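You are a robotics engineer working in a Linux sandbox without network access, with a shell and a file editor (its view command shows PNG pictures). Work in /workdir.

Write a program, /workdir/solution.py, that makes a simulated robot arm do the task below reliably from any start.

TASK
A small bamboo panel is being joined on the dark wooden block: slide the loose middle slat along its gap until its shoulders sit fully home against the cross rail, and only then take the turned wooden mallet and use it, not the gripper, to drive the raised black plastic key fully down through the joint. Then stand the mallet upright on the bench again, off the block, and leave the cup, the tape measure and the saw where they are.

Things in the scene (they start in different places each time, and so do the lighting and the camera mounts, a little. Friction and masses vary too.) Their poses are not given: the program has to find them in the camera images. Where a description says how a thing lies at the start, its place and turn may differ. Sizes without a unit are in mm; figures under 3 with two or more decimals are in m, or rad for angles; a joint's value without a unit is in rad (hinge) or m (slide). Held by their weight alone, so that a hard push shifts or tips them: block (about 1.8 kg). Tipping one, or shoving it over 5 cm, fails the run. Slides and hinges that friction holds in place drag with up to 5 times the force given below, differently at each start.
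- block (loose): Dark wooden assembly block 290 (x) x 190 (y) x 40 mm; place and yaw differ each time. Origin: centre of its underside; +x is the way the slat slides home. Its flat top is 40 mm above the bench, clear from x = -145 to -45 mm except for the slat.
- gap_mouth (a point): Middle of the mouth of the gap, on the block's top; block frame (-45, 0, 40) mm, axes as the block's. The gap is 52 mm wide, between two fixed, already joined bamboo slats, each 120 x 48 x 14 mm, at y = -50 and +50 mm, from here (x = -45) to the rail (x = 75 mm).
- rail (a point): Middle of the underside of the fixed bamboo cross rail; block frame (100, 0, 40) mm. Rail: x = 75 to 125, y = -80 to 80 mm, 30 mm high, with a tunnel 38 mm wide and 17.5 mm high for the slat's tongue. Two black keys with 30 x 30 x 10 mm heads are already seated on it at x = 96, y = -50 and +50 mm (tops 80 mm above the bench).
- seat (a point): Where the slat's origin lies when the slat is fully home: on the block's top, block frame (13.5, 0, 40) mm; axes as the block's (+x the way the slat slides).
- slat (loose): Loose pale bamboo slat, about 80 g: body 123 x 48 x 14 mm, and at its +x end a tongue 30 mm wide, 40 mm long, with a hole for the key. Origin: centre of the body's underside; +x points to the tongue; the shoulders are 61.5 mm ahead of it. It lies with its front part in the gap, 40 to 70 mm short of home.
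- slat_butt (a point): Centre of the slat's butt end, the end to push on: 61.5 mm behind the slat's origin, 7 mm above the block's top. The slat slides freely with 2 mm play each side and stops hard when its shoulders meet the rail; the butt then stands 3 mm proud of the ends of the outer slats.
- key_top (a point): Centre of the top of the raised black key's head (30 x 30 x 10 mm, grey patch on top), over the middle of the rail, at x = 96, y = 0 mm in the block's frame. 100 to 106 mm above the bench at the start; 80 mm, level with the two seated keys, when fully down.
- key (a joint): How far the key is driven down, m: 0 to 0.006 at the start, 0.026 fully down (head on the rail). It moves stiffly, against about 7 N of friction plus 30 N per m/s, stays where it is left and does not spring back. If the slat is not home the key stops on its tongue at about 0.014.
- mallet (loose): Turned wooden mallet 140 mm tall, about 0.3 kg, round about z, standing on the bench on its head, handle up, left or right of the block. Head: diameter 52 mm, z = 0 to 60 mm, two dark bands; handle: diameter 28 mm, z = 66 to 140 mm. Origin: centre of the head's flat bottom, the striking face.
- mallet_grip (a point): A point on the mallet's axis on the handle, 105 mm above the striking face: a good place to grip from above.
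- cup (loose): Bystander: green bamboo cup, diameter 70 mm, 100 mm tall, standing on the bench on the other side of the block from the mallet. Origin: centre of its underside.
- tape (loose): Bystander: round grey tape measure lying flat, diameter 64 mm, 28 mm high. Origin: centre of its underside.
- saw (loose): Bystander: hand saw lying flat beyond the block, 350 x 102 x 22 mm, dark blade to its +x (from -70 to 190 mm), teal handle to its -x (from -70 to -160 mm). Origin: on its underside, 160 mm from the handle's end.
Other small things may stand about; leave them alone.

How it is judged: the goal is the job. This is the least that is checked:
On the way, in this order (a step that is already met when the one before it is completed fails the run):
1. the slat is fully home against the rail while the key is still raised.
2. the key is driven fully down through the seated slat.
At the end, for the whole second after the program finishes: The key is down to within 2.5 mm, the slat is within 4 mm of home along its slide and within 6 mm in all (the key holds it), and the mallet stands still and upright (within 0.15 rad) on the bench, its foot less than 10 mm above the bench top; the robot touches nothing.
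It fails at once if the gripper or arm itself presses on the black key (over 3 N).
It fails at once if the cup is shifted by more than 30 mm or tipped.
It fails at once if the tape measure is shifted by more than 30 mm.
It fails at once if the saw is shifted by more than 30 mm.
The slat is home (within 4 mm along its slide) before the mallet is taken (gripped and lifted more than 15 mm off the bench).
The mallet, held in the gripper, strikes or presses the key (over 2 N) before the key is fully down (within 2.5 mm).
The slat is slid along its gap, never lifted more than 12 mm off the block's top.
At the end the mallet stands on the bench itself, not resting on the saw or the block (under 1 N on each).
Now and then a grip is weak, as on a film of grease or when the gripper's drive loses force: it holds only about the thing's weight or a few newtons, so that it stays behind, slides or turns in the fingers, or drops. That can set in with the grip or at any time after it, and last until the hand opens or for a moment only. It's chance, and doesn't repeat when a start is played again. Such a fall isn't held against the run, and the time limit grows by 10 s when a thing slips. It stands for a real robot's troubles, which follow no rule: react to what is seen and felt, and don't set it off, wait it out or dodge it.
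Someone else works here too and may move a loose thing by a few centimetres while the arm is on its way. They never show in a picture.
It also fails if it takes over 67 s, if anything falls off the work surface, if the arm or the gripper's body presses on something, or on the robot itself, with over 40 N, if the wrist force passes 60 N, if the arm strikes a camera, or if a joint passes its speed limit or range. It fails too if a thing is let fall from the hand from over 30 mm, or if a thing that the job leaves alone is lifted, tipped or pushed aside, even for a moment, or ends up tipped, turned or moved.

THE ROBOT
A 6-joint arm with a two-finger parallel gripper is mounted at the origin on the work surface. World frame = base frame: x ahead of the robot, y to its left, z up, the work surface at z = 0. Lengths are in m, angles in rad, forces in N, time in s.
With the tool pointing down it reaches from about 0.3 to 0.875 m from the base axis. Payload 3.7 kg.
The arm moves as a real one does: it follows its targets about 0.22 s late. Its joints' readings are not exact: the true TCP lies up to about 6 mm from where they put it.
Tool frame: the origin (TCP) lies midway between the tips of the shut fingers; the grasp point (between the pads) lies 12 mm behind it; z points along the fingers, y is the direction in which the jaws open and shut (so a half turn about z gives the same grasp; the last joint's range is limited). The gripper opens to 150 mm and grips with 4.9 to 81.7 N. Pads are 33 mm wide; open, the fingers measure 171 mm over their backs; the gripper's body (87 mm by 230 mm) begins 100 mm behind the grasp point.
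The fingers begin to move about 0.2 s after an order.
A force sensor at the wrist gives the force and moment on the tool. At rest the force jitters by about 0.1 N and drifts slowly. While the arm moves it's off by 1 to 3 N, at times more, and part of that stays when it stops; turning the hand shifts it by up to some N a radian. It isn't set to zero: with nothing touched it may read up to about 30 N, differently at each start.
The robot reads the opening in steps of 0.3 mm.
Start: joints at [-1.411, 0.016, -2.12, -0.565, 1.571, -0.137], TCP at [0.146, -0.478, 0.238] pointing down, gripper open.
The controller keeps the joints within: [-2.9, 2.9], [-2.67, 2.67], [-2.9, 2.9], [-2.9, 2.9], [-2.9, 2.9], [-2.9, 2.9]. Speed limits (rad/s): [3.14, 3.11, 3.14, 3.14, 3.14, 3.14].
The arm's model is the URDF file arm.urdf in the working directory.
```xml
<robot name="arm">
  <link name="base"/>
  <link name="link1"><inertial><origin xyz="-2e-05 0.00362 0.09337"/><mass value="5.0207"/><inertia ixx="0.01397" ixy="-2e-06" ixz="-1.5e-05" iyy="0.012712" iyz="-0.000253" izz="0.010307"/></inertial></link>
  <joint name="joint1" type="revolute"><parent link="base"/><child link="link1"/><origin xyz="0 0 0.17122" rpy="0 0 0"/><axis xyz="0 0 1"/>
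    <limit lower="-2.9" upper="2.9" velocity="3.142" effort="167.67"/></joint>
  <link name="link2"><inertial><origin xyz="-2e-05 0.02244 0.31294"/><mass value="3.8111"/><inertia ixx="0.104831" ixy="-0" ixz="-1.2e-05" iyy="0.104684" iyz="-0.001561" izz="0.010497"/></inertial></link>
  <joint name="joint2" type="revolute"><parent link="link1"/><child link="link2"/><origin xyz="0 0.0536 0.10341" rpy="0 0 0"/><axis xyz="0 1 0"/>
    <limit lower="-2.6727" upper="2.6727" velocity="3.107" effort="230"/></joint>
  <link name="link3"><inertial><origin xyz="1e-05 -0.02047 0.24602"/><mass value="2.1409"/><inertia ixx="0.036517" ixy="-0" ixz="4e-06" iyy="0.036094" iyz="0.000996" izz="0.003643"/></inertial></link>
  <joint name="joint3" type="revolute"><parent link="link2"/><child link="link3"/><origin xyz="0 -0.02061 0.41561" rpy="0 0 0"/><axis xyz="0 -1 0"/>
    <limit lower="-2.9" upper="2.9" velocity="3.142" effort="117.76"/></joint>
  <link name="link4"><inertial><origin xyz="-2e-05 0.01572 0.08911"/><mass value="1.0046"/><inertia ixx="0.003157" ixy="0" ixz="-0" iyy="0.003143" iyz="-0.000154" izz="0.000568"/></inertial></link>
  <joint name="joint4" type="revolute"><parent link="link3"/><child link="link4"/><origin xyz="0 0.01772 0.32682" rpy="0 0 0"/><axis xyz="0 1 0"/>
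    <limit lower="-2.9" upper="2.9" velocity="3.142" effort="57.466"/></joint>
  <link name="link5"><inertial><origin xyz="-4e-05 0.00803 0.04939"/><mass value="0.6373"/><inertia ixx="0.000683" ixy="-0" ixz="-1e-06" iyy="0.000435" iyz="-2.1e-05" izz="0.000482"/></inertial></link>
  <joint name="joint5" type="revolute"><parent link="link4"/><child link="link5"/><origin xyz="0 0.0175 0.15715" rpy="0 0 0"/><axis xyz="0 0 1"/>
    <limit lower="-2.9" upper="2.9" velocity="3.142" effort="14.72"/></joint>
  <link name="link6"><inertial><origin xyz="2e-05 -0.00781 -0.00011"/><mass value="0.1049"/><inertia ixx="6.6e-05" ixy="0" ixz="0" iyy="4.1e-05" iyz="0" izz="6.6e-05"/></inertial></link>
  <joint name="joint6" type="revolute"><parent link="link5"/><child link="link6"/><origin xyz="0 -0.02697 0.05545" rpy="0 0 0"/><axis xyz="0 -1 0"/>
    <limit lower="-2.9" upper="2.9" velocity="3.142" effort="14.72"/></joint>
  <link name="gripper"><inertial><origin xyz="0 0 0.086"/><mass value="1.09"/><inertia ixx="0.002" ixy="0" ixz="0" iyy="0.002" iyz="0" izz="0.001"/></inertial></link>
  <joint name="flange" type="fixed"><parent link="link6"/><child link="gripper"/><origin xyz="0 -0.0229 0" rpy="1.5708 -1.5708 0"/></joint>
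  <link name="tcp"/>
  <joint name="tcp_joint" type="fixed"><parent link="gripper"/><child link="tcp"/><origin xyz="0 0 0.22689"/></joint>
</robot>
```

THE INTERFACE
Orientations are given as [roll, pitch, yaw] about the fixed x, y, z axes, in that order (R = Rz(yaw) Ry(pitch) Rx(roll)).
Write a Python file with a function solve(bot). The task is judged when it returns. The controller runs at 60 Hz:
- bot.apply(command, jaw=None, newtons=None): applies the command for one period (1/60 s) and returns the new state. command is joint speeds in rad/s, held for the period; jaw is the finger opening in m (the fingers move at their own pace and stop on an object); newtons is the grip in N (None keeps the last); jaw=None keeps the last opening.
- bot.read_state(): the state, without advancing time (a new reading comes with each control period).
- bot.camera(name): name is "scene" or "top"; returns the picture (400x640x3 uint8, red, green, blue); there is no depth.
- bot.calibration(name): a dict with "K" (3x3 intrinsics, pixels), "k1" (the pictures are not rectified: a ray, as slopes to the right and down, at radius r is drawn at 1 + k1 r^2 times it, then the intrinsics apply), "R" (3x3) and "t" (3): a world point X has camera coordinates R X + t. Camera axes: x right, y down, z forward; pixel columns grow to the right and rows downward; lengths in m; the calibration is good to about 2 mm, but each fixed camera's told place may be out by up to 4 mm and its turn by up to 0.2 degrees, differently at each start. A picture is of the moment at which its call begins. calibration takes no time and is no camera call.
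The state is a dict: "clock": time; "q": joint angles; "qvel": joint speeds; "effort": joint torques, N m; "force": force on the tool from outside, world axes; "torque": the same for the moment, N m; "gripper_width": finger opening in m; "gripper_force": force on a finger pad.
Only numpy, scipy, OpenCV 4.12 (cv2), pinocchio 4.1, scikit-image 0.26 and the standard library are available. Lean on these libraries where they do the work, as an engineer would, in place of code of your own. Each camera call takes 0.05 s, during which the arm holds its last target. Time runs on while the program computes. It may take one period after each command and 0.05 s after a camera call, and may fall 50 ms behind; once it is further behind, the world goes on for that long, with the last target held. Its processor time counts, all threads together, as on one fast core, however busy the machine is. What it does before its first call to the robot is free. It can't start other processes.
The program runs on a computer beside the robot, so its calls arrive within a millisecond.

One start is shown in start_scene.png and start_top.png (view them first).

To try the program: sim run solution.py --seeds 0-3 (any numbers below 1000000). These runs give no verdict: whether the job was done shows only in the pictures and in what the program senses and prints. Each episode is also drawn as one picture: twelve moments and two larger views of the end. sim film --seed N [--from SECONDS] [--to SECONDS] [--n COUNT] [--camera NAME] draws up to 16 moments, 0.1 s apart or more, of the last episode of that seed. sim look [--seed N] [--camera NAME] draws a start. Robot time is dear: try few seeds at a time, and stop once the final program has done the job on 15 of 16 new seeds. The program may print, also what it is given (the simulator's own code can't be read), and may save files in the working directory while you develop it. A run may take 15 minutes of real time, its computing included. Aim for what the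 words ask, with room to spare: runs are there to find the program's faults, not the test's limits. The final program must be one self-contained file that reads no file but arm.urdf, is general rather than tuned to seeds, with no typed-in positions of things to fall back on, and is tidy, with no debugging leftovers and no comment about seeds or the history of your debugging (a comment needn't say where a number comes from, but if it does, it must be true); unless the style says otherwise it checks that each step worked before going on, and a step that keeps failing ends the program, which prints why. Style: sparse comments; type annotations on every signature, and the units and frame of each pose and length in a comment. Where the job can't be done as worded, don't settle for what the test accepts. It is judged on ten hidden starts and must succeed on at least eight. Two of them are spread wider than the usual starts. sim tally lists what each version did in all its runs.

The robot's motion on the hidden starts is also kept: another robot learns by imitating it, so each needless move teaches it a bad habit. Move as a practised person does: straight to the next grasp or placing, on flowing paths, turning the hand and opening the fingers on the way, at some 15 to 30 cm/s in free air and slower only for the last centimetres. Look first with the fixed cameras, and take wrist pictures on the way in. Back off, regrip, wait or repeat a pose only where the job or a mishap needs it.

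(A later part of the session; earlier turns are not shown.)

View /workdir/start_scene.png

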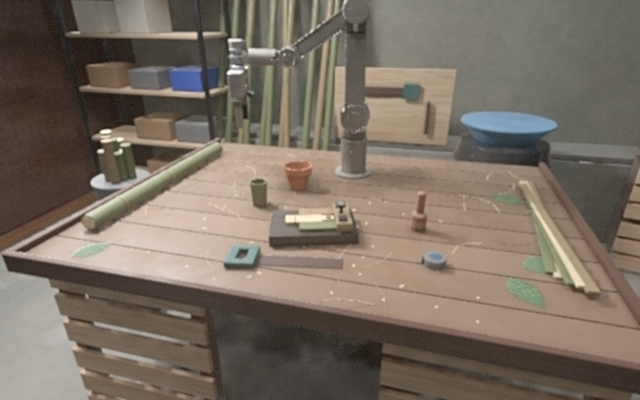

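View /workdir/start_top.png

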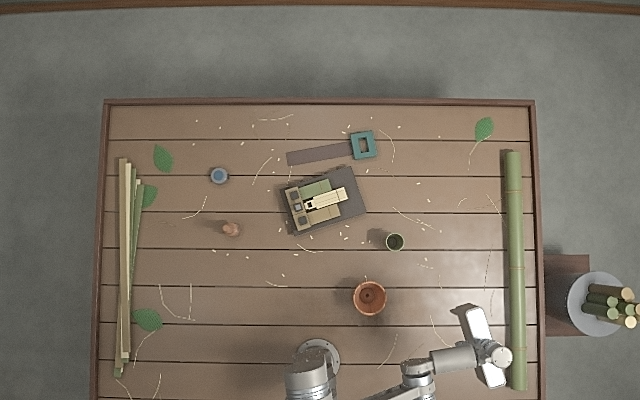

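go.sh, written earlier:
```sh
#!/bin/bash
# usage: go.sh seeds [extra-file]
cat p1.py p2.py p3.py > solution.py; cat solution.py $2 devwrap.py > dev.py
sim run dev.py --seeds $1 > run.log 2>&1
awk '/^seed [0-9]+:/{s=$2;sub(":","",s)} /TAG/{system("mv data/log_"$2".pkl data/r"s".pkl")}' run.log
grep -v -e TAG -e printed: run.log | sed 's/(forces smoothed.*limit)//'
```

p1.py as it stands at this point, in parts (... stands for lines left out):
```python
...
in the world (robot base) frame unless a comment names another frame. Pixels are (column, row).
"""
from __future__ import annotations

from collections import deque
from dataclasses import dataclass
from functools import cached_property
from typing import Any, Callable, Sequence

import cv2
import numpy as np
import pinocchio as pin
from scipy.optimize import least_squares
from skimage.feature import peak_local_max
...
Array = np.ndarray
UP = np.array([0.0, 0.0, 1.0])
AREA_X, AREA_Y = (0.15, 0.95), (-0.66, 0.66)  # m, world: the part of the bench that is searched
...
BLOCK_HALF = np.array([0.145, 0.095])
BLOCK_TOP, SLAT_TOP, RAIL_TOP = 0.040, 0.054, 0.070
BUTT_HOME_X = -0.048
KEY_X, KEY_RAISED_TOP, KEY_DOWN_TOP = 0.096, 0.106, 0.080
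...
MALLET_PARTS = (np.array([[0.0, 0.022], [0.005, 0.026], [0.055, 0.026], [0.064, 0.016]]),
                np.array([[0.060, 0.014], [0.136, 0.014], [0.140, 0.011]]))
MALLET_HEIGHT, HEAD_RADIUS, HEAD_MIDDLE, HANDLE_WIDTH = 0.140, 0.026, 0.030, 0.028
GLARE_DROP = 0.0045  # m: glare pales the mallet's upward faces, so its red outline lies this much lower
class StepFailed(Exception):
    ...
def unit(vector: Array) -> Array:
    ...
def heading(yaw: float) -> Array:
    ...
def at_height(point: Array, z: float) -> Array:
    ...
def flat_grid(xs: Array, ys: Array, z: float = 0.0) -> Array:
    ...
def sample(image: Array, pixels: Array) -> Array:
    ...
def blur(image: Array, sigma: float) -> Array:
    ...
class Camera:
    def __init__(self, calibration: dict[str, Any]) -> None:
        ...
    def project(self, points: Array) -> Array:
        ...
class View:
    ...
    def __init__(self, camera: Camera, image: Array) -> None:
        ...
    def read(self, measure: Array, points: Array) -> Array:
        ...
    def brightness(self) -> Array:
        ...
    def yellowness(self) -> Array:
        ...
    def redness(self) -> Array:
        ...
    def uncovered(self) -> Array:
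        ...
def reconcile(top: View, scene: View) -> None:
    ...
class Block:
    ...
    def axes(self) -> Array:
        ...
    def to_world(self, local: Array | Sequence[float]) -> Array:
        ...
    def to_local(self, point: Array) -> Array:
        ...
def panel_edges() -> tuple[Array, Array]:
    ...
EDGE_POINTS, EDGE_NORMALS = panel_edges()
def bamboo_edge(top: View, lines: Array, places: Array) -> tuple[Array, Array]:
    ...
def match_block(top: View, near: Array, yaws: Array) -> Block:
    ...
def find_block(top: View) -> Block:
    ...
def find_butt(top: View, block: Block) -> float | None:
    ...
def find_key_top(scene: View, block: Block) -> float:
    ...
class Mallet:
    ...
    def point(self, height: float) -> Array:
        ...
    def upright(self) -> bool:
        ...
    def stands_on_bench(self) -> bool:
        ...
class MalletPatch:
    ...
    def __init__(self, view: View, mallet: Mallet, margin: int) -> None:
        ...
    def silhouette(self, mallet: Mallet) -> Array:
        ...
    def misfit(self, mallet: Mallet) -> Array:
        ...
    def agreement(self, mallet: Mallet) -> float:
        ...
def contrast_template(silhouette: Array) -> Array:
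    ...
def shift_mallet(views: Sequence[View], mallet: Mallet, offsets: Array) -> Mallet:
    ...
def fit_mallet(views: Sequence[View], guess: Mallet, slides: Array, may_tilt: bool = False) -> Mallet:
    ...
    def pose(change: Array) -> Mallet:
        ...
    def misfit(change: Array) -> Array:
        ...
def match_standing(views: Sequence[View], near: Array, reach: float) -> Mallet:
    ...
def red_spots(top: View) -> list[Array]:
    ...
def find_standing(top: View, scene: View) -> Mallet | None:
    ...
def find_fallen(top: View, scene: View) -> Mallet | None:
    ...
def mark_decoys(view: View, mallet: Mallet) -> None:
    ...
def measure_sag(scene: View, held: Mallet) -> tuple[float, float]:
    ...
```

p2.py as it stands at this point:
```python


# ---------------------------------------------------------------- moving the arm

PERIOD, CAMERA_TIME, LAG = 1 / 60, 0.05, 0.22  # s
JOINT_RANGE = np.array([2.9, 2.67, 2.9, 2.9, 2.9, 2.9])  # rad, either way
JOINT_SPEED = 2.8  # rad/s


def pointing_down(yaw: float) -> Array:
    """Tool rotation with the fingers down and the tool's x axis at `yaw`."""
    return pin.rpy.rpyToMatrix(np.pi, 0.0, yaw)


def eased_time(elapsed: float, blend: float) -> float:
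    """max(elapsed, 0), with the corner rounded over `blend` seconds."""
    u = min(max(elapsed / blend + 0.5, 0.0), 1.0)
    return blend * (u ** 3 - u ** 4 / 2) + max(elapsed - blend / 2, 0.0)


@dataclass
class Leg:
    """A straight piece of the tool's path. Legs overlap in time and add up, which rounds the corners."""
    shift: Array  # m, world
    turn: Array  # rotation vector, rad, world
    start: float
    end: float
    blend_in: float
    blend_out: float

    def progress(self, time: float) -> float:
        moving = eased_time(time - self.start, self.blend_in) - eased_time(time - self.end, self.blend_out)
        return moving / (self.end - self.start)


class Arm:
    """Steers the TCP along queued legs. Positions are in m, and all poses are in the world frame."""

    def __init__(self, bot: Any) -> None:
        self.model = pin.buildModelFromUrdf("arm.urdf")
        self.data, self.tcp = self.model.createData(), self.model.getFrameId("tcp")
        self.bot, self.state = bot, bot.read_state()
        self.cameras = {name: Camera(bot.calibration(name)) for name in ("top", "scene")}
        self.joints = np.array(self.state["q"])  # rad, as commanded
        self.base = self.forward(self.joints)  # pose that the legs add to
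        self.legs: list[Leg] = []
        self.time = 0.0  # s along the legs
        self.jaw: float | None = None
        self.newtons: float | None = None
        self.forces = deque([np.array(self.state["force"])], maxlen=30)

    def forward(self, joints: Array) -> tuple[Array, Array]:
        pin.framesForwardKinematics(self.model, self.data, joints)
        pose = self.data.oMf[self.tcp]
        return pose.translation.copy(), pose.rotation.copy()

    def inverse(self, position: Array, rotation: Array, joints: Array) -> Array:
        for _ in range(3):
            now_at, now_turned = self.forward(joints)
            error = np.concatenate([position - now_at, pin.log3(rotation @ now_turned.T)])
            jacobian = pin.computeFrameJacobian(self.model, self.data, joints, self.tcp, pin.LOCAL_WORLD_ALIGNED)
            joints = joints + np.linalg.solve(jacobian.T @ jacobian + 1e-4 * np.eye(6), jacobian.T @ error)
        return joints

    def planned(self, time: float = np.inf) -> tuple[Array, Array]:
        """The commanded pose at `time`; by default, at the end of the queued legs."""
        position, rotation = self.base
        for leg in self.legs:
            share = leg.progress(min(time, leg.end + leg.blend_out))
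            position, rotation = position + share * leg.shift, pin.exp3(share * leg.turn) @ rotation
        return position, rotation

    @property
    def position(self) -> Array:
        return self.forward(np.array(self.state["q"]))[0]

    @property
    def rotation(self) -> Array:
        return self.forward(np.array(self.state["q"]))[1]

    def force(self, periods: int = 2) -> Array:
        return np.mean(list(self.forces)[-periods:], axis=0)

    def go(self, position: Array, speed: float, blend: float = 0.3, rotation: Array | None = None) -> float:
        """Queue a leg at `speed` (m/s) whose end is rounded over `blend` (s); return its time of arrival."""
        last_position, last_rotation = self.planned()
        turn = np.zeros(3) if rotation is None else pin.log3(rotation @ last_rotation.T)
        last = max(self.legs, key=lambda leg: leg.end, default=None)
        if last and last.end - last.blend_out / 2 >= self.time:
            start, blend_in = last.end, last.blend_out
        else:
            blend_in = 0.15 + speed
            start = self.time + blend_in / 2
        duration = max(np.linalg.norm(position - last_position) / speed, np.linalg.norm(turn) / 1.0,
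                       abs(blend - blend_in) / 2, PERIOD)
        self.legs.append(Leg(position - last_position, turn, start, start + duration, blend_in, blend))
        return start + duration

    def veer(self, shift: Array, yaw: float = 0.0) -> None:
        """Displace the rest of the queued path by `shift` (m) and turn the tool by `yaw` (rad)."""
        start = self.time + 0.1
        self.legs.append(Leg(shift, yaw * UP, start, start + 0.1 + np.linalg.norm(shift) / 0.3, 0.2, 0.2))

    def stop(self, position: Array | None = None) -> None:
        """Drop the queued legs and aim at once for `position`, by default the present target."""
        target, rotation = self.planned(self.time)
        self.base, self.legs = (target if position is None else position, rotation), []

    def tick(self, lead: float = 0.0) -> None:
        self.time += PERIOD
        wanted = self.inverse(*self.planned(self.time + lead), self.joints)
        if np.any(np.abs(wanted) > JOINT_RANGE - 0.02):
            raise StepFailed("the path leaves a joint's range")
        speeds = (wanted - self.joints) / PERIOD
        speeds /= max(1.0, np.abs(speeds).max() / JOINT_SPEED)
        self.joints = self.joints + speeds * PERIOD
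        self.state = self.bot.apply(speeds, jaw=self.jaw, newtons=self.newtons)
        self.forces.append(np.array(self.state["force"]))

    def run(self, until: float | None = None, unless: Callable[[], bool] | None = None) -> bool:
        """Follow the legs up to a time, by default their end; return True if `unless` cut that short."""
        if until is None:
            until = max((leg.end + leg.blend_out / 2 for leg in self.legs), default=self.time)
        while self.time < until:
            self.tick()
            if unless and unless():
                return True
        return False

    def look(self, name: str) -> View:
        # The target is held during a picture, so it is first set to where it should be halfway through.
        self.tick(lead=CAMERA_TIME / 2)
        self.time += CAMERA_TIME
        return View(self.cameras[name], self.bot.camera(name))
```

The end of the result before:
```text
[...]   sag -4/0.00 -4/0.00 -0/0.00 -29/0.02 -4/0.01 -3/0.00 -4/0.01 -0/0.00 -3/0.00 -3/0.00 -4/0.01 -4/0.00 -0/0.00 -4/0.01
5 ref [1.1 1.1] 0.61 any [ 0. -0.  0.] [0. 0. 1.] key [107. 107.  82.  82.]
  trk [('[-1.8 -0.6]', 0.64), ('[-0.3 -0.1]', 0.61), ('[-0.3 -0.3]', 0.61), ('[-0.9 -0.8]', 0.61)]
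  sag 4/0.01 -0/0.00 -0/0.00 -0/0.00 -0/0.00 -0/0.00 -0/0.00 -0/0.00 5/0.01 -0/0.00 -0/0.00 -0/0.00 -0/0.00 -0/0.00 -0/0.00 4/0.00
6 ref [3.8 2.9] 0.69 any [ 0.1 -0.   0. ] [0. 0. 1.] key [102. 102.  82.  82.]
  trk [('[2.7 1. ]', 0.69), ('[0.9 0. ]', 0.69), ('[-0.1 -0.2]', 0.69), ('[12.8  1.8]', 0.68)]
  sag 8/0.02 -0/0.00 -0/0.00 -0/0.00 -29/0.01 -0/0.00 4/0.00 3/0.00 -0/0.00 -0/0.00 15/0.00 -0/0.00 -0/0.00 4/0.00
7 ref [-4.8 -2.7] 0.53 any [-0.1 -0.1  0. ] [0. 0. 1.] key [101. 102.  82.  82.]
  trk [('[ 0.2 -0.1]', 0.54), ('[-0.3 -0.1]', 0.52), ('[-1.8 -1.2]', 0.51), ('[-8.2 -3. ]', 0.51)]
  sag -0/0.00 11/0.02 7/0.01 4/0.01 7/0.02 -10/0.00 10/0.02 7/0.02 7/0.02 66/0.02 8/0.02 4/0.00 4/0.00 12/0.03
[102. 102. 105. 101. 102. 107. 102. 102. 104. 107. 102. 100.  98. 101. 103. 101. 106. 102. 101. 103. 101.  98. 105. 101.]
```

```bash
cd /workdir; cat > p3.py <<'E'


# ---------------------------------------------------------------- the job

TRAVEL_SPEED = 0.27  # m/s
TRAVEL_Z = 0.195  # m, world: fingertips clear of the standing mallet
CARRY_Z = 0.135  # m, world: striking face clear of the raised key
PUSH_Z = BLOCK_TOP + 0.0055  # m, world: fingertips while pushing the slat
PAD_HALF_WIDTH = 0.0165  # m, along tool x
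GRASP_DEPTH = 0.012  # m, along tool z: from the grasp point to the TCP
GRIP_HEIGHT = 0.075  # m, mallet frame: fingertips just above the head, which backs them up when pressing
SIDE_GRIP_HEIGHT = 0.100  # m, mallet frame: grasp point for standing up a fallen mallet
OPEN_JAW, LOOSE_JAW = 0.10, 0.065  # m
GRIP_NEWTONS = 70.0
PRESS_LIMIT = 42.0  # N
MAX_MISHAPS = 5


class Mishap(Exception):
    """A step went wrong but may be tried again; the message says what happened."""


class Job:
    def __init__(self, bot: Any) -> None:
        self.arm = Arm(bot)
        self.arm.newtons = GRIP_NEWTONS
        self.first_views = top, scene = self.arm.look("top"), self.arm.look("scene")
        reconcile(top, scene)
        self.block = find_block(top)
        butt, mallet = find_butt(top, self.block), find_standing(top, scene)
        if butt is None or mallet is None:
            raise StepFailed(f"the {'slat' if butt is None else 'mallet'} is not to be seen")
        mark_decoys(scene, mallet)
        self.butt = butt  # m, block frame x
        self.mallet = mallet
        self.scene_bias = match_standing([scene], mallet.foot, 0.02).foot - mallet.foot  # m, world
        self.rest = mallet.foot  # m, world: where the mallet is put back
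        self.hang = GRIP_HEIGHT  # m: from the TCP down to the held mallet's striking face
        self.doubt = 0.0  # m: how far `hang` may be out
        self.slat_home = self.key_down = self.slipped = False

    def do(self) -> None:
        mishaps, lost_track = 0, False
        while True:
            try:
                if lost_track:
                    self.take_stock()
                    lost_track = False
                if not self.slat_home:
                    self.seat_slat()
                if not self.mallet.upright:
                    self.stand_up_mallet()
                if self.key_down and self.mallet.stands_on_bench:
                    return
                self.take_mallet()
                if not self.key_down:
                    self.drive_key()
                self.put_back_mallet()
            except Mishap as mishap:
                mishaps, lost_track = mishaps + 1, True
                if mishaps > MAX_MISHAPS:
                    raise StepFailed(f"{mishap}, and that makes {mishaps} mishaps") from mishap
                print(f"Recovering: {mishap}.")

    # Looking and feeling

    def follow_block(self) -> tuple[Block, float | None]:
        """Update the block's pose; return its former pose and, if seen, the butt's x (m, block frame)."""
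        top, former = self.arm.look("top"), self.block
        block = match_block(top, former.origin, former.yaw + np.arange(-6, 7) * 0.06)
        if block.seen < 0.5:
            return former, None
        self.block = block
        return former, find_butt(top, block)

    def follow_mallet(self) -> None:
        seen = match_standing([self.arm.look("scene")], self.mallet.foot + self.scene_bias, 0.07)
        shift = seen.foot - self.scene_bias - self.mallet.foot
        if seen.score > 0.25 and np.linalg.norm(shift) > 0.008:
            self.arm.veer(shift)
            self.mallet = Mallet(self.mallet.foot + shift, UP)

    def confirm_standing(self, scene: View) -> None:
        seen = match_standing([scene], self.rest + self.scene_bias, 0.03)
        if seen.score < 0.3:
            raise Mishap("the mallet is not standing where it was put")
        self.mallet = Mallet(seen.foot - self.scene_bias, UP)

    def bumped(self) -> bool:
        return bool(np.linalg.norm(self.arm.jolt()) > 8.0)

    def dropped(self) -> bool:
        return self.arm.state["gripper_width"] < HANDLE_WIDTH - 0.008

    def grip_is_sound(self) -> bool:
        state = self.arm.state
        return abs(state["gripper_width"] - HANDLE_WIDTH) < 0.004 and state["gripper_force"] > GRIP_NEWTONS / 2

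    def held_foot(self) -> Array:
        return self.arm.position - self.hang * UP

    def advance(self, until: float | None = None) -> None:
        """Follow the path, on which nothing should be touched."""
        if self.arm.run(until, self.bumped):
            self.arm.stop(self.arm.position + 0.003 * unit(self.arm.jolt()))
            raise Mishap("the hand met something on its way")

    def carry(self, until: float, support: Array | None = None) -> bool:
        """Follow the path and watch the mallet. If it slips while still over `support` (m, world),
        set it down there, grip it afresh and return False."""
        arm = self.arm
        while arm.time < until:
            if arm.run(min(arm.time + 0.45, until), lambda: self.dropped() or arm.jolt()[2] > 8.0):
                if self.dropped():
                    raise Mishap("the mallet fell from the hand")
                return True
            if arm.time < until:
                held = Mallet(self.held_foot(), UP)
                sag, evidence = measure_sag(arm.look("scene"), held)
                sagged = sag > 0.012 and evidence > 0.045
                if sagged:
                    self.hang, self.doubt = self.hang + sag, 0.010
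                    arm.veer(sag * UP)
                self.slipped |= sagged or not self.grip_is_sound()
                if self.slipped and support is not None and np.linalg.norm((held.foot - support)[:2]) < 0.02:
                    self.set_down(support)
                    self.regrip()
                    return False
        return True

    # Handling the mallet

    def close_on_handle(self) -> None:
        arm = self.arm
        for _ in range(3):
            arm.jaw = 0.0
            if arm.run(arm.time + 1.2, lambda: self.grip_is_sound() or self.dropped()):
                break
            self.loosen()
        if not self.grip_is_sound():
            raise Mishap("the fingers did not get hold of the handle")
        self.slipped = False

    def loosen(self) -> None:
        arm = self.arm
        arm.jaw = LOOSE_JAW
        gripping = min(arm.state["gripper_width"], LOOSE_JAW - 0.01)
        if not arm.run(arm.time + 1.5, lambda: arm.state["gripper_width"] > gripping + 0.004):
            raise StepFailed("the fingers do not open")

    def regrip(self) -> None:
        """Take a fresh hold of the mallet, which stands on something between the fingers."""
        arm = self.arm
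        print("The mallet slipped; gripping it afresh.")
        self.loosen()
        foot = self.held_foot()
        foot[2] -= measure_sag(arm.look("scene"), Mallet(foot, UP))[0]
        if foot[2] < 0.02:
            foot[2], self.doubt = 0.0, 0.0
        elif self.key_down and abs(foot[2] - KEY_DOWN_TOP) < 0.012:
            foot[2], self.doubt = KEY_DOWN_TOP, 0.0
        else:
            self.doubt = 0.008
        arm.run(arm.go(at_height(arm.planned()[0], foot[2] + GRIP_HEIGHT + self.doubt / 2), 0.08) + LAG)
        self.close_on_handle()
        self.hang = arm.position[2] - foot[2]

    def queue_landing(self, tcp: Array) -> float:
        """Queue a descent that creeps through `tcp` (m, world); return the time at which it has slowed."""
        slowed = self.arm.go(tcp + (0.016 + self.doubt) * UP, 0.18, 0.4)
        self.arm.go(tcp + (0.002 + self.doubt) * UP, 0.035, 0.2)
        self.arm.go(tcp - (0.015 + self.doubt) * UP, 0.012, 0.1)
        return slowed

    def touch_down(self) -> bool:
        arm = self.arm
        touched = arm.run(unless=lambda: arm.jolt()[2] > 4.0)
        arm.stop(at_height(arm.planned(arm.time)[0], arm.position[2]))
        return touched

    def set_down(self, support: Array) -> None:
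        """Lower a slipping mallet on to `support` (m, world), on which it may be standing still."""
        arm = self.arm
        arm.stop(at_height(support, arm.position[2]))
        if self.held_foot()[2] - support[2] > 0.016 + self.doubt:
            self.queue_landing(support + self.hang * UP)
        else:
            arm.go(support + (self.hang - self.doubt) * UP, 0.02)
        arm.run(arm.time + 0.4)
        self.touch_down()

    def lift_and_carry(self, support: Array, queue_path: Callable[[], float]) -> None:
        """Carry the mallet off `support` (m, world) along the path that `queue_path` lays."""
        for _ in range(3):
            if self.carry(queue_path(), support):
                return
        raise Mishap("the mallet keeps slipping")

    def upright_grip(self, place: Array) -> Array:
        """The tool rotation nearest to the present one that leaves the last joint room at `place` (m, world)."""
        x_axis = self.arm.planned()[1][:, 0]
        mid_range = np.arctan2(place[1], place[0])  # the tool's yaw there with the last joint near zero
        turn = np.angle((x_axis[0] + 1j * x_axis[1]) * np.exp(-1j * mid_range))
        return pointing_down(mid_range + np.clip(turn, -2.2, 2.2))

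    # The steps

    def seat_slat(self) -> None:
        arm = self.arm

        def behind_butt() -> Array:
            return self.block.to_world([self.butt - PAD_HALF_WIDTH - 0.012, 0.0, PUSH_Z])

        arm.jaw = 0.0
        start = behind_butt()
        rotation = max((pointing_down(self.block.yaw + turn) for turn in (0.0, np.pi)),
                       key=lambda option: option[:, 0] @ arm.rotation[:, 0])
        above = arm.go(at_height(start, TRAVEL_Z), TRAVEL_SPEED, 0.8, rotation)
        low = arm.go(start + 0.012 * UP, 0.2, 0.4)
        down = arm.go(start, 0.03, 0.2)
        for time in (above - 0.5, above + 0.25):
            self.advance(time)
            former, butt = self.follow_block()
            self.butt = self.butt if butt is None else min(butt, self.butt)  # the hand may hide the true end
            arm.veer(behind_butt() - start, self.block.yaw - former.yaw)
            start = behind_butt()

        way = heading(self.block.yaw)
        home = self.block.to_world([BUTT_HOME_X - PAD_HALF_WIDTH, 0.0, PUSH_Z])
        arm.go(home - 0.006 * way, 0.07, 0.3)
        arm.go(home + 0.014 * way, 0.016, 0.1)
        self.advance(low + LAG)
        if arm.run(down + LAG, lambda: arm.jolt()[2] > 5.0):
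            arm.veer(0.005 * UP)
            arm.run(arm.time + 0.4)
        free = arm.force(6)
        arm.run(unless=lambda: (free - arm.force()) @ way > 4.0)
        short = (home - arm.position) @ way
        arm.stop(arm.position)
        arm.go(arm.position - 0.005 * way + 0.006 * UP, 0.06, 0.3)
        if short > 0.012:
            raise Mishap(f"the slat stopped {short * 1e3:.0f} mm short of home")
        self.slat_home = True

    def take_mallet(self) -> None:
        arm, foot = self.arm, self.mallet.foot
        here, clear = arm.planned()[0], TRAVEL_Z + foot[2]
        risen = arm.go(at_height(here, clear - 0.02), 0.22, 0.7) if here[2] < clear - 0.03 else arm.time
        above = arm.go(at_height(foot, clear), TRAVEL_SPEED, 0.7, self.upright_grip(foot))
        there = arm.go(foot + GRIP_HEIGHT * UP, 0.15, 0.5)
        self.advance(risen - 0.3)
        arm.jaw = OPEN_JAW
        for time in (above - 0.5, above, above + 0.35):
            self.advance(time)
            self.follow_mallet()
        self.advance(there - 0.1)
        arm.jaw = 0.0
        self.advance(there + 0.2)
        _, butt = self.follow_block()
        if butt is not None and butt < BUTT_HOME_X - 0.0035 and self.mallet.stands_on_bench and not self.key_down:
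            self.slat_home = False
            raise Mishap("the slat is not home")
        self.close_on_handle()
        self.hang = arm.position[2] - foot[2]
        self.doubt = 0.0 if self.mallet.stands_on_bench else 0.008
        if self.mallet.stands_on_bench:
            self.rest = self.mallet.foot

    def drive_key(self) -> None:
        arm = self.arm

        def over_key(foot_z: float) -> Array:
            return self.block.to_world([KEY_X, 0.0, foot_z + self.hang])

        def queue_path() -> float:
            arm.go(at_height(self.mallet.foot, CARRY_Z + self.hang), 0.2, 0.7)
            arm.go(over_key(CARRY_Z), TRAVEL_SPEED, 0.6, self.upright_grip(over_key(CARRY_Z)))
            return arm.go(over_key(KEY_RAISED_TOP + 0.003), 0.06, 0.2) - 0.12

        self.lift_and_carry(self.mallet.foot, queue_path)
        for _ in range(3):
            self.key_down = self.press()
            if self.slipped:
                self.regrip()
            elif not self.key_down:
                break
            if self.key_down:
                return

    def press(self) -> bool:
        """Press straight down; return whether the key met a hard stop at its seated height."""
        arm = self.arm
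        seated = at_height(arm.planned()[0], KEY_DOWN_TOP + self.hang)
        if arm.planned()[0][2] > seated[2] + self.doubt:
            arm.go(seated + self.doubt * UP, 0.018, 0.3)
        arm.go(seated - 0.025 * UP, 0.005, 0.1)
        free = arm.force(12)[2]
        record: list[tuple[float, float]] = []  # height of the striking face (m, world), force (N)

        def bottomed() -> bool:
            height, force = self.held_foot()[2], arm.force()[2] - free
            record.append((height, force))
            drag = np.median([past for z, past in record if 0.001 < z - height < 0.004] or [0.0])
            low_enough = height < KEY_DOWN_TOP + 0.004 + self.doubt
            return force > PRESS_LIMIT or (low_enough and drag > 3.0 and force > drag + 9.0)

        stopped = arm.run(unless=lambda: bottomed() or not self.grip_is_sound())
        sound = self.grip_is_sound()
        arm.stop(at_height(seated, arm.position[2]))
        if self.dropped():
            raise Mishap("the mallet fell from the hand")
        left = self.held_foot()[2] - KEY_DOWN_TOP
        self.slipped |= not sound or left < -0.004 - self.doubt
        down = stopped and sound and left < 0.012 + self.doubt
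        if down:
            self.hang, self.doubt = self.hang + left, 0.0
        return down

    def put_back_mallet(self) -> None:
        arm, support = self.arm, at_height(self.arm.planned()[0], self.held_foot()[2])

        def queue_path() -> float:
            arm.go(at_height(support, max(CARRY_Z - 0.01, support[2] + 0.04) + self.hang), 0.12, 0.4)
            arm.go(at_height(self.rest, CARRY_Z - 0.02 + self.hang), TRAVEL_SPEED, 0.7, self.upright_grip(self.rest))
            return self.queue_landing(self.rest + self.hang * UP) + LAG

        self.lift_and_carry(support, queue_path)
        self.touch_down()
        if self.held_foot()[2] > 0.02:
            raise Mishap("the mallet met something above the bench")
        self.loosen()
        arm.go(at_height(self.rest, TRAVEL_Z - 0.01), 0.2, 0.4)
        arm.run()
        scene = arm.look("scene")
        self.key_down = self.key_down and find_key_top(scene, self.block) < KEY_DOWN_TOP + 0.007
        self.confirm_standing(scene)
        if not self.key_down:
            raise Mishap("the key is not fully down")

    # Recovering

    def take_stock(self) -> None:
        """Let go, rise clear of everything and find the block and the mallet again."""
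        arm = self.arm
        arm.stop()
        if self.grip_is_sound():
            arm.go(at_height(arm.position, 0.03), 0.025)
            self.touch_down()
        if self.slat_home or not self.dropped():
            self.loosen()
        arm.go(at_height(arm.position, max(arm.position[2] + 0.02, TRAVEL_Z + 0.06)), 0.2)
        arm.run()
        former, misses = None, 0
        for _ in range(40):
            top, scene = arm.look("top"), arm.look("scene")
            mallet = find_fallen(top, scene)
            if mallet and former and np.linalg.norm(mallet.foot - former.foot) < 0.004:
                self.mallet = mallet
                self.butt = self.follow_block()[1] or self.butt
                return
            former = mallet
            if mallet is None:
                misses += 1
                if misses > 2:
                    raise StepFailed("the mallet is not to be seen")
                self.swing_aside(0.6 * misses)
        raise StepFailed("the mallet does not come to rest")

    def swing_aside(self, angle: float) -> None:
        """Swing about the base to uncover what the arm hides from the top camera."""
        position, rotation = self.arm.planned()
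        swing = pin.exp3(-np.copysign(angle, position[1]) * UP)
        self.arm.run(self.arm.go(swing @ position, TRAVEL_SPEED, 0.4, swing @ rotation) + 2 * LAG)

    def crowding(self, tcp: Array, rotation: Array) -> float:
        """Share of points on the hand, at this pose (m, world), that would be inside other things."""
        body = [(x, y, -z) for x in (-0.05, 0.0, 0.05) for y in np.linspace(-0.12, 0.12, 9) for z in (0.11, 0.15, 0.2)]
        fingers = [(x, y, -z) for x in (-0.016, 0.016) for y in (-0.04, 0.04) for z in np.linspace(0.0, 0.09, 7)]
        points = tcp + np.array(body + fingers) @ rotation.T
        local = self.block.to_local(points)
        over_block = np.all(np.abs(local[:, :2]) < BLOCK_HALF, axis=1)
        in_block = local[:, 2] < np.select([local[:, 0] > 0.07, local[:, 0] > -0.05], [KEY_RAISED_TOP, SLAT_TOP], BLOCK_TOP)
        in_other = np.all([np.abs(view.read(view.redness, points)) > 0.04 for view in self.first_views], axis=0)
        return float(np.mean(np.where(over_block, in_block, in_other)))

    def plan_standing_up(self) -> list[tuple[Array, Array]]:
        """TCP poses (m, world) above and at a slanted grip on the fallen mallet, then above and at its place."""
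        mallet, best, best_cost = self.mallet, None, np.inf
        jaw_axis = unit(np.cross(mallet.axis, UP))
        raising = pin.exp3(np.arccos(mallet.axis[2]) * jaw_axis)
        for lean, side, yaw in product((0.75, 0.5, 0.25), (1, -1), np.arange(12) * np.pi / 6):
            fingers = pin.exp3(-lean * jaw_axis) @ -UP
            taking = np.column_stack([np.cross(side * jaw_axis, fingers), side * jaw_axis, fingers])
            placing = pin.exp3(yaw * UP) @ raising @ taking
            take = mallet.point(SIDE_GRIP_HEIGHT) + GRASP_DEPTH * taking[:, 2]
            short = max(0.006 + PAD_HALF_WIDTH * np.sin(lean) - take[2], 0.0) * UP  # keeps the tips off the bench
            place = self.rest + placing @ taking.T @ (take + short - mallet.foot)
            poses = [(at_height(take, TRAVEL_Z), taking), (take + short, taking),
                     (at_height(place, CARRY_Z + place[2]), placing), (place, placing)]
            cost = 100.0 * (self.crowding(*poses[1]) + self.crowding(*poses[3])) - 3.0 * lean
            if cost < best_cost:
                cost += self.arm.joint_travel([poses[0], poses[1], poses[0], *poses[2:]], best_cost - cost)
            if cost < best_cost:
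                best, best_cost = poses, cost
        if best is None:
            raise StepFailed("the fallen mallet is out of reach")
        return best

    def stand_up_mallet(self) -> None:
        arm = self.arm
        (over_take, taking), (take, _), (over_place, placing), (place, _) = self.plan_standing_up()
        arm.jaw = LOOSE_JAW
        arm.go(over_take, TRAVEL_SPEED, 0.5, taking)
        arm.go(take + 0.03 * UP, 0.18, 0.4)
        self.advance(arm.go(take, 0.04) + LAG)
        self.close_on_handle()
        self.doubt = 0.008
        arm.go(over_take, 0.2, 0.5)
        arm.go(over_place, TRAVEL_SPEED, 0.5, placing)
        if arm.run(self.queue_landing(place) + LAG, self.dropped):
            raise Mishap("the mallet fell from the hand")
        self.touch_down()
        self.loosen()
        arm.run(arm.go(at_height(place, TRAVEL_Z), 0.15) + LAG)
        self.confirm_standing(arm.look("scene"))


def solve(bot: Any) -> None:
    try:
        Job(bot).do()
        print("Done: the slat is home, the key is down and the mallet stands on the bench.")
    except StepFailed as failure:
        print(f"Stopped: {failure}.")
E
python3 - <<'E'
s=open('p1.py').read()
s=s.replace("from typing","from itertools import product\nfrom typing");open('p1.py','w').write(s)
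s=open('p2.py').read()
s=s.replace('''    def go(self''','''    def jolt(self) -> Array:
        """Change of the wrist force (N, world) within the last half second."""
        return self.force() - np.mean(list(self.forces)[:15], axis=0)

    def joint_travel(self, poses: Sequence[tuple[Array, Array]], most: float) -> float:
        """Joint motion (rad) needed to pass through the poses; infinite if impossible or over `most`."""
        joints, travel = self.joints, 0.0
        for position, rotation in poses:
            start, turned = self.forward(joints)
            turn = pin.log3(rotation @ turned.T)
            count = 1 + int(np.linalg.norm(position - start) / 0.08 + np.linalg.norm(turn) / 0.25)
            for share in np.arange(1, count + 1) / count:
                wanted = start + share * (position - start)
                reached = self.inverse(wanted, pin.exp3(share * turn) @ turned, joints)
                joints, travel = reached, travel + np.linalg.norm(reached - joints)
                near_singular = min(abs(np.sin(joints[4])), abs(joints[2])) < 0.35
                off_path = np.linalg.norm(self.forward(joints)[0] - wanted) > 0.002
                if travel > most or near_singular or off_path or np.any(np.abs(joints) > JOINT_RANGE - 0.15):
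                    return np.inf
        return travel

    def go(self''')
s=s.replace('''        self.base, self.legs = (target if position is None else position, rotation), []
''','''        self.base, self.legs = (target if position is None else position, rotation), []
''')
open('p2.py','w').write(s)
E
./go.sh 8-15
```

```text
seed 8: ran (25.99 s, 0.44 s of it while the program computed)
  peaks : {'wrist_N': 19.54, 'joint_speed': 0.29}; upsets: ['mallet was moved 16 mm at 6.8 s']
    Recovering: the mallet met something above the bench.
    Done: the slat is home, the key is down and the mallet stands on the bench.
seed 9: ran (27.07 s, 0.79 s of it while the program computed)
  peaks : {'wrist_N': 19.87, 'joint_speed': 0.26}; upsets: ['mallet was moved 22 mm at 7.4 s']
    Recovering: the mallet met something above the bench.
    Done: the slat is home, the key is down and the mallet stands on the bench.
seed 10: ran (26.6 s, 0.75 s of it while the program computed)
  peaks : {'wrist_N': 19.03, 'joint_speed': 0.31}
    Recovering: the mallet met something above the bench.
    Done: the slat is home, the key is down and the mallet stands on the bench.
seed 11: ran (25.32 s, 0.52 s of it while the program computed)
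  peaks : {'wrist_N': 19.37, 'joint_speed': 0.36}
    Recovering: the mallet met something above the bench.
    Done: the slat is home, the key is down and the mallet stands on the bench.
seed 12: ran (19.64 s, 0.17 s of it while the program computed)
  peaks : {'wrist_N': 18.67, 'joint_speed': 0.28}
    Done: the slat is home, the key is down and the mallet stands on the bench.
seed 13: ran (23.0 s, 0.63 s of it while the program computed)
  peaks : {'wrist_N': 16.47, 'joint_speed': 0.28}; upsets: ['mallet was moved 32 mm at 4.8 s']
    Recovering: the mallet met something above the bench.
    Done: the slat is home, the key is down and the mallet stands on the bench.
seed 14: ran (20.3 s, 0.15 s of it while the program computed)
  peaks : {'wrist_N': 18.4, 'joint_speed': 0.19}
    Done: the slat is home, the key is down and the mallet stands on the bench.
seed 15: ran (21.8 s, 0.32 s of it while the program computed)
  peaks : {'wrist_N': 18.97, 'joint_speed': 0.34}
    Recovering: the mallet met something above the bench.
    Done: the slat is home, the key is down and the mallet stands on the bench.
seed 8 drawn, picture: /workdir/pics/film_41_8.png
seed 9 drawn, picture: /workdir/pics/film_41_9.png
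seed 10 drawn, picture: /workdir/pics/film_41_10.png
seed 11 drawn, picture: /workdir/pics/film_41_11.png
seed 12 drawn, picture: /workdir/pics/film_41_12.png
seed 13 drawn, picture: /workdir/pics/film_41_13.png
seed 14 drawn, picture: /workdir/pics/film_41_14.png
seed 15 drawn, picture: /workdir/pics/film_41_15.png
8 run
```

```bash
cd /workdir; python3 - <<'E'
s=open('p2.py').read()
s=s.replace('''        self.time = 0.0  # s along the legs
''','''        self.time = self.stopped_at = 0.0  # s along the legs
''')
s=s.replace('''rotation), []

    def tick''','''rotation), []
        self.stopped_at = self.time

    def tick''')
s=s.replace('''        self.forces.append(np''','''        if self.time < self.stopped_at + 0.4:  # the contact that caused a stop must not count as a new jolt
            self.forces.clear()
        self.forces.append(np''')
s=s.replace("np.mean(list(self.forces)[:15], axis=0)","np.mean(list(self.forces)[:1 + len(self.forces) // 2], axis=0)")
open('p2.py','w').write(s)
E
cat > inject.py <<'E'


_solve0 = solve
def solve(bot):
    import json
    kind, delay, dur = json.load(open('fault.json'))
    class F:
        t0=None; over=False
        def apply(s,c,jaw=None,newtons=None):
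            t=bot.read_state()['clock']
            on=s.t0 is not None and not s.over and s.t0+delay<=t<s.t0+delay+dur
            if on and jaw>0.03: s.over=True; on=False
            if on and kind=='weak': newtons=4.9
            if on and kind in('drop','loose'): jaw=0.0295
            st=dict(bot.apply(c,jaw=jaw,newtons=newtons))
            if on and kind=='loose': st['gripper_force']=70.
            if s.t0 is None and st['gripper_force']>35 and st['gripper_width']>.02: s.t0=t; print('grip at',round(t,2))
            return st
        def __getattr__(s,n): return getattr(bot,n)
    for name in ('take_stock','stand_up_mallet','take_mallet','press','regrip','set_down','put_back_mallet','touch_down'):
        def wrap(f,name=name):
            def g(self,*a):
                r='EXC'
                try:
                    r=f(self,*a); return r
                finally: print('  %.1f'%self.arm.state['clock'],name,r,'tcp',(self.arm.position*1e3).round(),'hang %.0f'%(self.hang*1e3),'mallet',(self.mallet.foot*1e3).round(),self.mallet.axis.round(2),round(self.mallet.score,2))
            return g
        setattr(Job,name,wrap(getattr(Job,name)))
    _solve0(F())
E
f(){ echo "$2" > fault.json; echo "== $2"; ./go.sh $1 inject.py; }
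f 8 '["loose",0,99]'; f 10 '["drop",1.3,0.4]'; f 11 '["weak",3.0,99]'; f 5 '["drop",2.0,0.4]'
```

```text
== ["loose",0,99]
seed 8: ran (22.05 s, 0.17 s of it while the program computed)
  peaks : {'wrist_N': 19.84, 'joint_speed': 0.29}; upsets: ['mallet was moved 16 mm at 6.8 s']
    grip at 8.0
      8.0 take_mallet None tcp [ 447. -334.   77.] hang 77 mallet [ 446. -333.    0.] [0. 0. 1.] 0.0
      9.3 touch_down False tcp [ 447. -333.   88.] hang 96 mallet [ 446. -333.    0.] [0. 0. 1.] 0.0
      9.3 set_down None tcp [ 447. -333.   88.] hang 96 mallet [ 446. -333.    0.] [0. 0. 1.] 0.0
    The mallet slipped; gripping it afresh.
      10.7 regrip None tcp [ 447. -333.   76.] hang 76 mallet [ 446. -333.    0.] [0. 0. 1.] 0.0
      16.0 press True tcp [417.  80. 156.] hang 76 mallet [ 446. -333.    0.] [0. 0. 1.] 0.0
      19.5 touch_down True tcp [ 447. -334.   76.] hang 76 mallet [ 446. -333.    0.] [0. 0. 1.] 0.0
      20.7 put_back_mallet None tcp [ 448. -334.  177.] hang 76 mallet [ 449. -333.    0.] [0. 0. 1.] 0.0
    Done: the slat is home, the key is down and the mallet stands on the bench.
seed 8 drawn, picture: /workdir/pics/film_42_8.png
1 run
== ["drop",1.3,0.4]
seed 10: ran (13.28 s, 0.5 s of it while the program computed)
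  peaks : {'wrist_N': 5.35, 'joint_speed': 0.31}
    grip at 8.36
      8.4 take_mallet None tcp [435. 315.  77.] hang 77 mallet [434. 315.   0.] [0. 0. 1.] 0.65
    Recovering: the mallet fell from the hand.
      11.9 take_stock None tcp [525.  30. 255.] hang 77 mallet [454. 122.  28.] [-0.83 -0.56 -0.02] 0.33
      11.9 stand_up_mallet EXC tcp [525.  30. 255.] hang 77 mallet [454. 122.  28.] [-0.83 -0.56 -0.02] 0.33
    Stopped: the fallen mallet is out of reach.
seed 10 drawn, picture: /workdir/pics/film_43_10.png
1 run
== ["weak",3.0,99]
seed 11: ran (21.2 s, 0.15 s of it while the program computed)
  peaks : {'wrist_N': 19.55, 'joint_speed': 0.36}
    grip at 8.28
      8.3 take_mallet None tcp [427. 212.  77.] hang 77 mallet [426. 211.   0.] [0. 0. 1.] 0.69
      11.3 press False tcp [489. -14. 177.] hang 77 mallet [426. 211.   0.] [0. 0. 1.] 0.69
    The mallet slipped; gripping it afresh.
      12.5 regrip None tcp [488. -14. 179.] hang 80 mallet [426. 211.   0.] [0. 0. 1.] 0.69
      15.9 press True tcp [490. -14. 159.] hang 79 mallet [426. 211.   0.] [0. 0. 1.] 0.69
      18.6 touch_down True tcp [427. 212.  79.] hang 79 mallet [426. 211.   0.] [0. 0. 1.] 0.69
      19.9 put_back_mallet None tcp [428. 212. 176.] hang 79 mallet [426. 212.   0.] [0. 0. 1.] 0.0
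    Done: the slat is home, the key is down and the mallet stands on the bench.
seed 11 drawn, picture: /workdir/pics/film_44_11.png
1 run
== ["drop",2.0,0.4]
seed 5: ran (28.68 s, 1.7 s of it while the program computed)
  peaks : {'wrist_N': 14.18, 'joint_speed': 0.33}
    grip at 8.32
      8.3 take_mallet None tcp [ 446. -360.   77.] hang 77 mallet [ 445. -359.    0.] [0. 0. 1.] 0.56
    Recovering: the mallet fell from the hand.
      12.3 take_stock None tcp [454. 104. 254.] hang 131 mallet [437.   9.  87.] [-0.26  0.96  0.13] 0.5
      14.4 stand_up_mallet EXC tcp [415.  98. 113.] hang 131 mallet [437.   9.  87.] [-0.26  0.96  0.13] 0.5
    Recovering: the hand met something on its way.
      16.0 take_stock None tcp [415.  98. 255.] hang 131 mallet [439.   8.  87.] [-0.27  0.96  0.12] 0.59
      17.6 stand_up_mallet EXC tcp [415.  98. 107.] hang 131 mallet [439.   8.  87.] [-0.27  0.96  0.12] 0.59
    Recovering: the hand met something on its way.
      19.2 take_stock None tcp [415.  98. 255.] hang 131 mallet [438.   8.  87.] [-0.27  0.96  0.11] 0.59
      20.8 stand_up_mallet EXC tcp [414.  98. 105.] hang 131 mallet [438.   8.  87.] [-0.27  0.96  0.11] 0.59
    Recovering: the hand met something on its way.
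      22.4 take_stock None tcp [415.  98. 255.] hang 131 mallet [438.   8.  88.] [-0.27  0.96  0.11] 0.59
      24.0 stand_up_mallet EXC tcp [414.  98. 102.] hang 131 mallet [438.   8.  88.] [-0.27  0.96  0.11] 0.59
    Recovering: the hand met something on its way.
      25.7 take_stock None tcp [415.  98. 255.] hang 131 mallet [438.   8.  88.] [-0.27  0.96  0.11] 0.6
      27.4 stand_up_mallet EXC tcp [414.  98. 100.] hang 131 mallet [438.   8.  88.] [-0.27  0.96  0.11] 0.6
    Stopped: the hand met something on its way, and that makes 6 mishaps.
seed 5 drawn, picture: /workdir/pics/film_45_5.png
1 run
```

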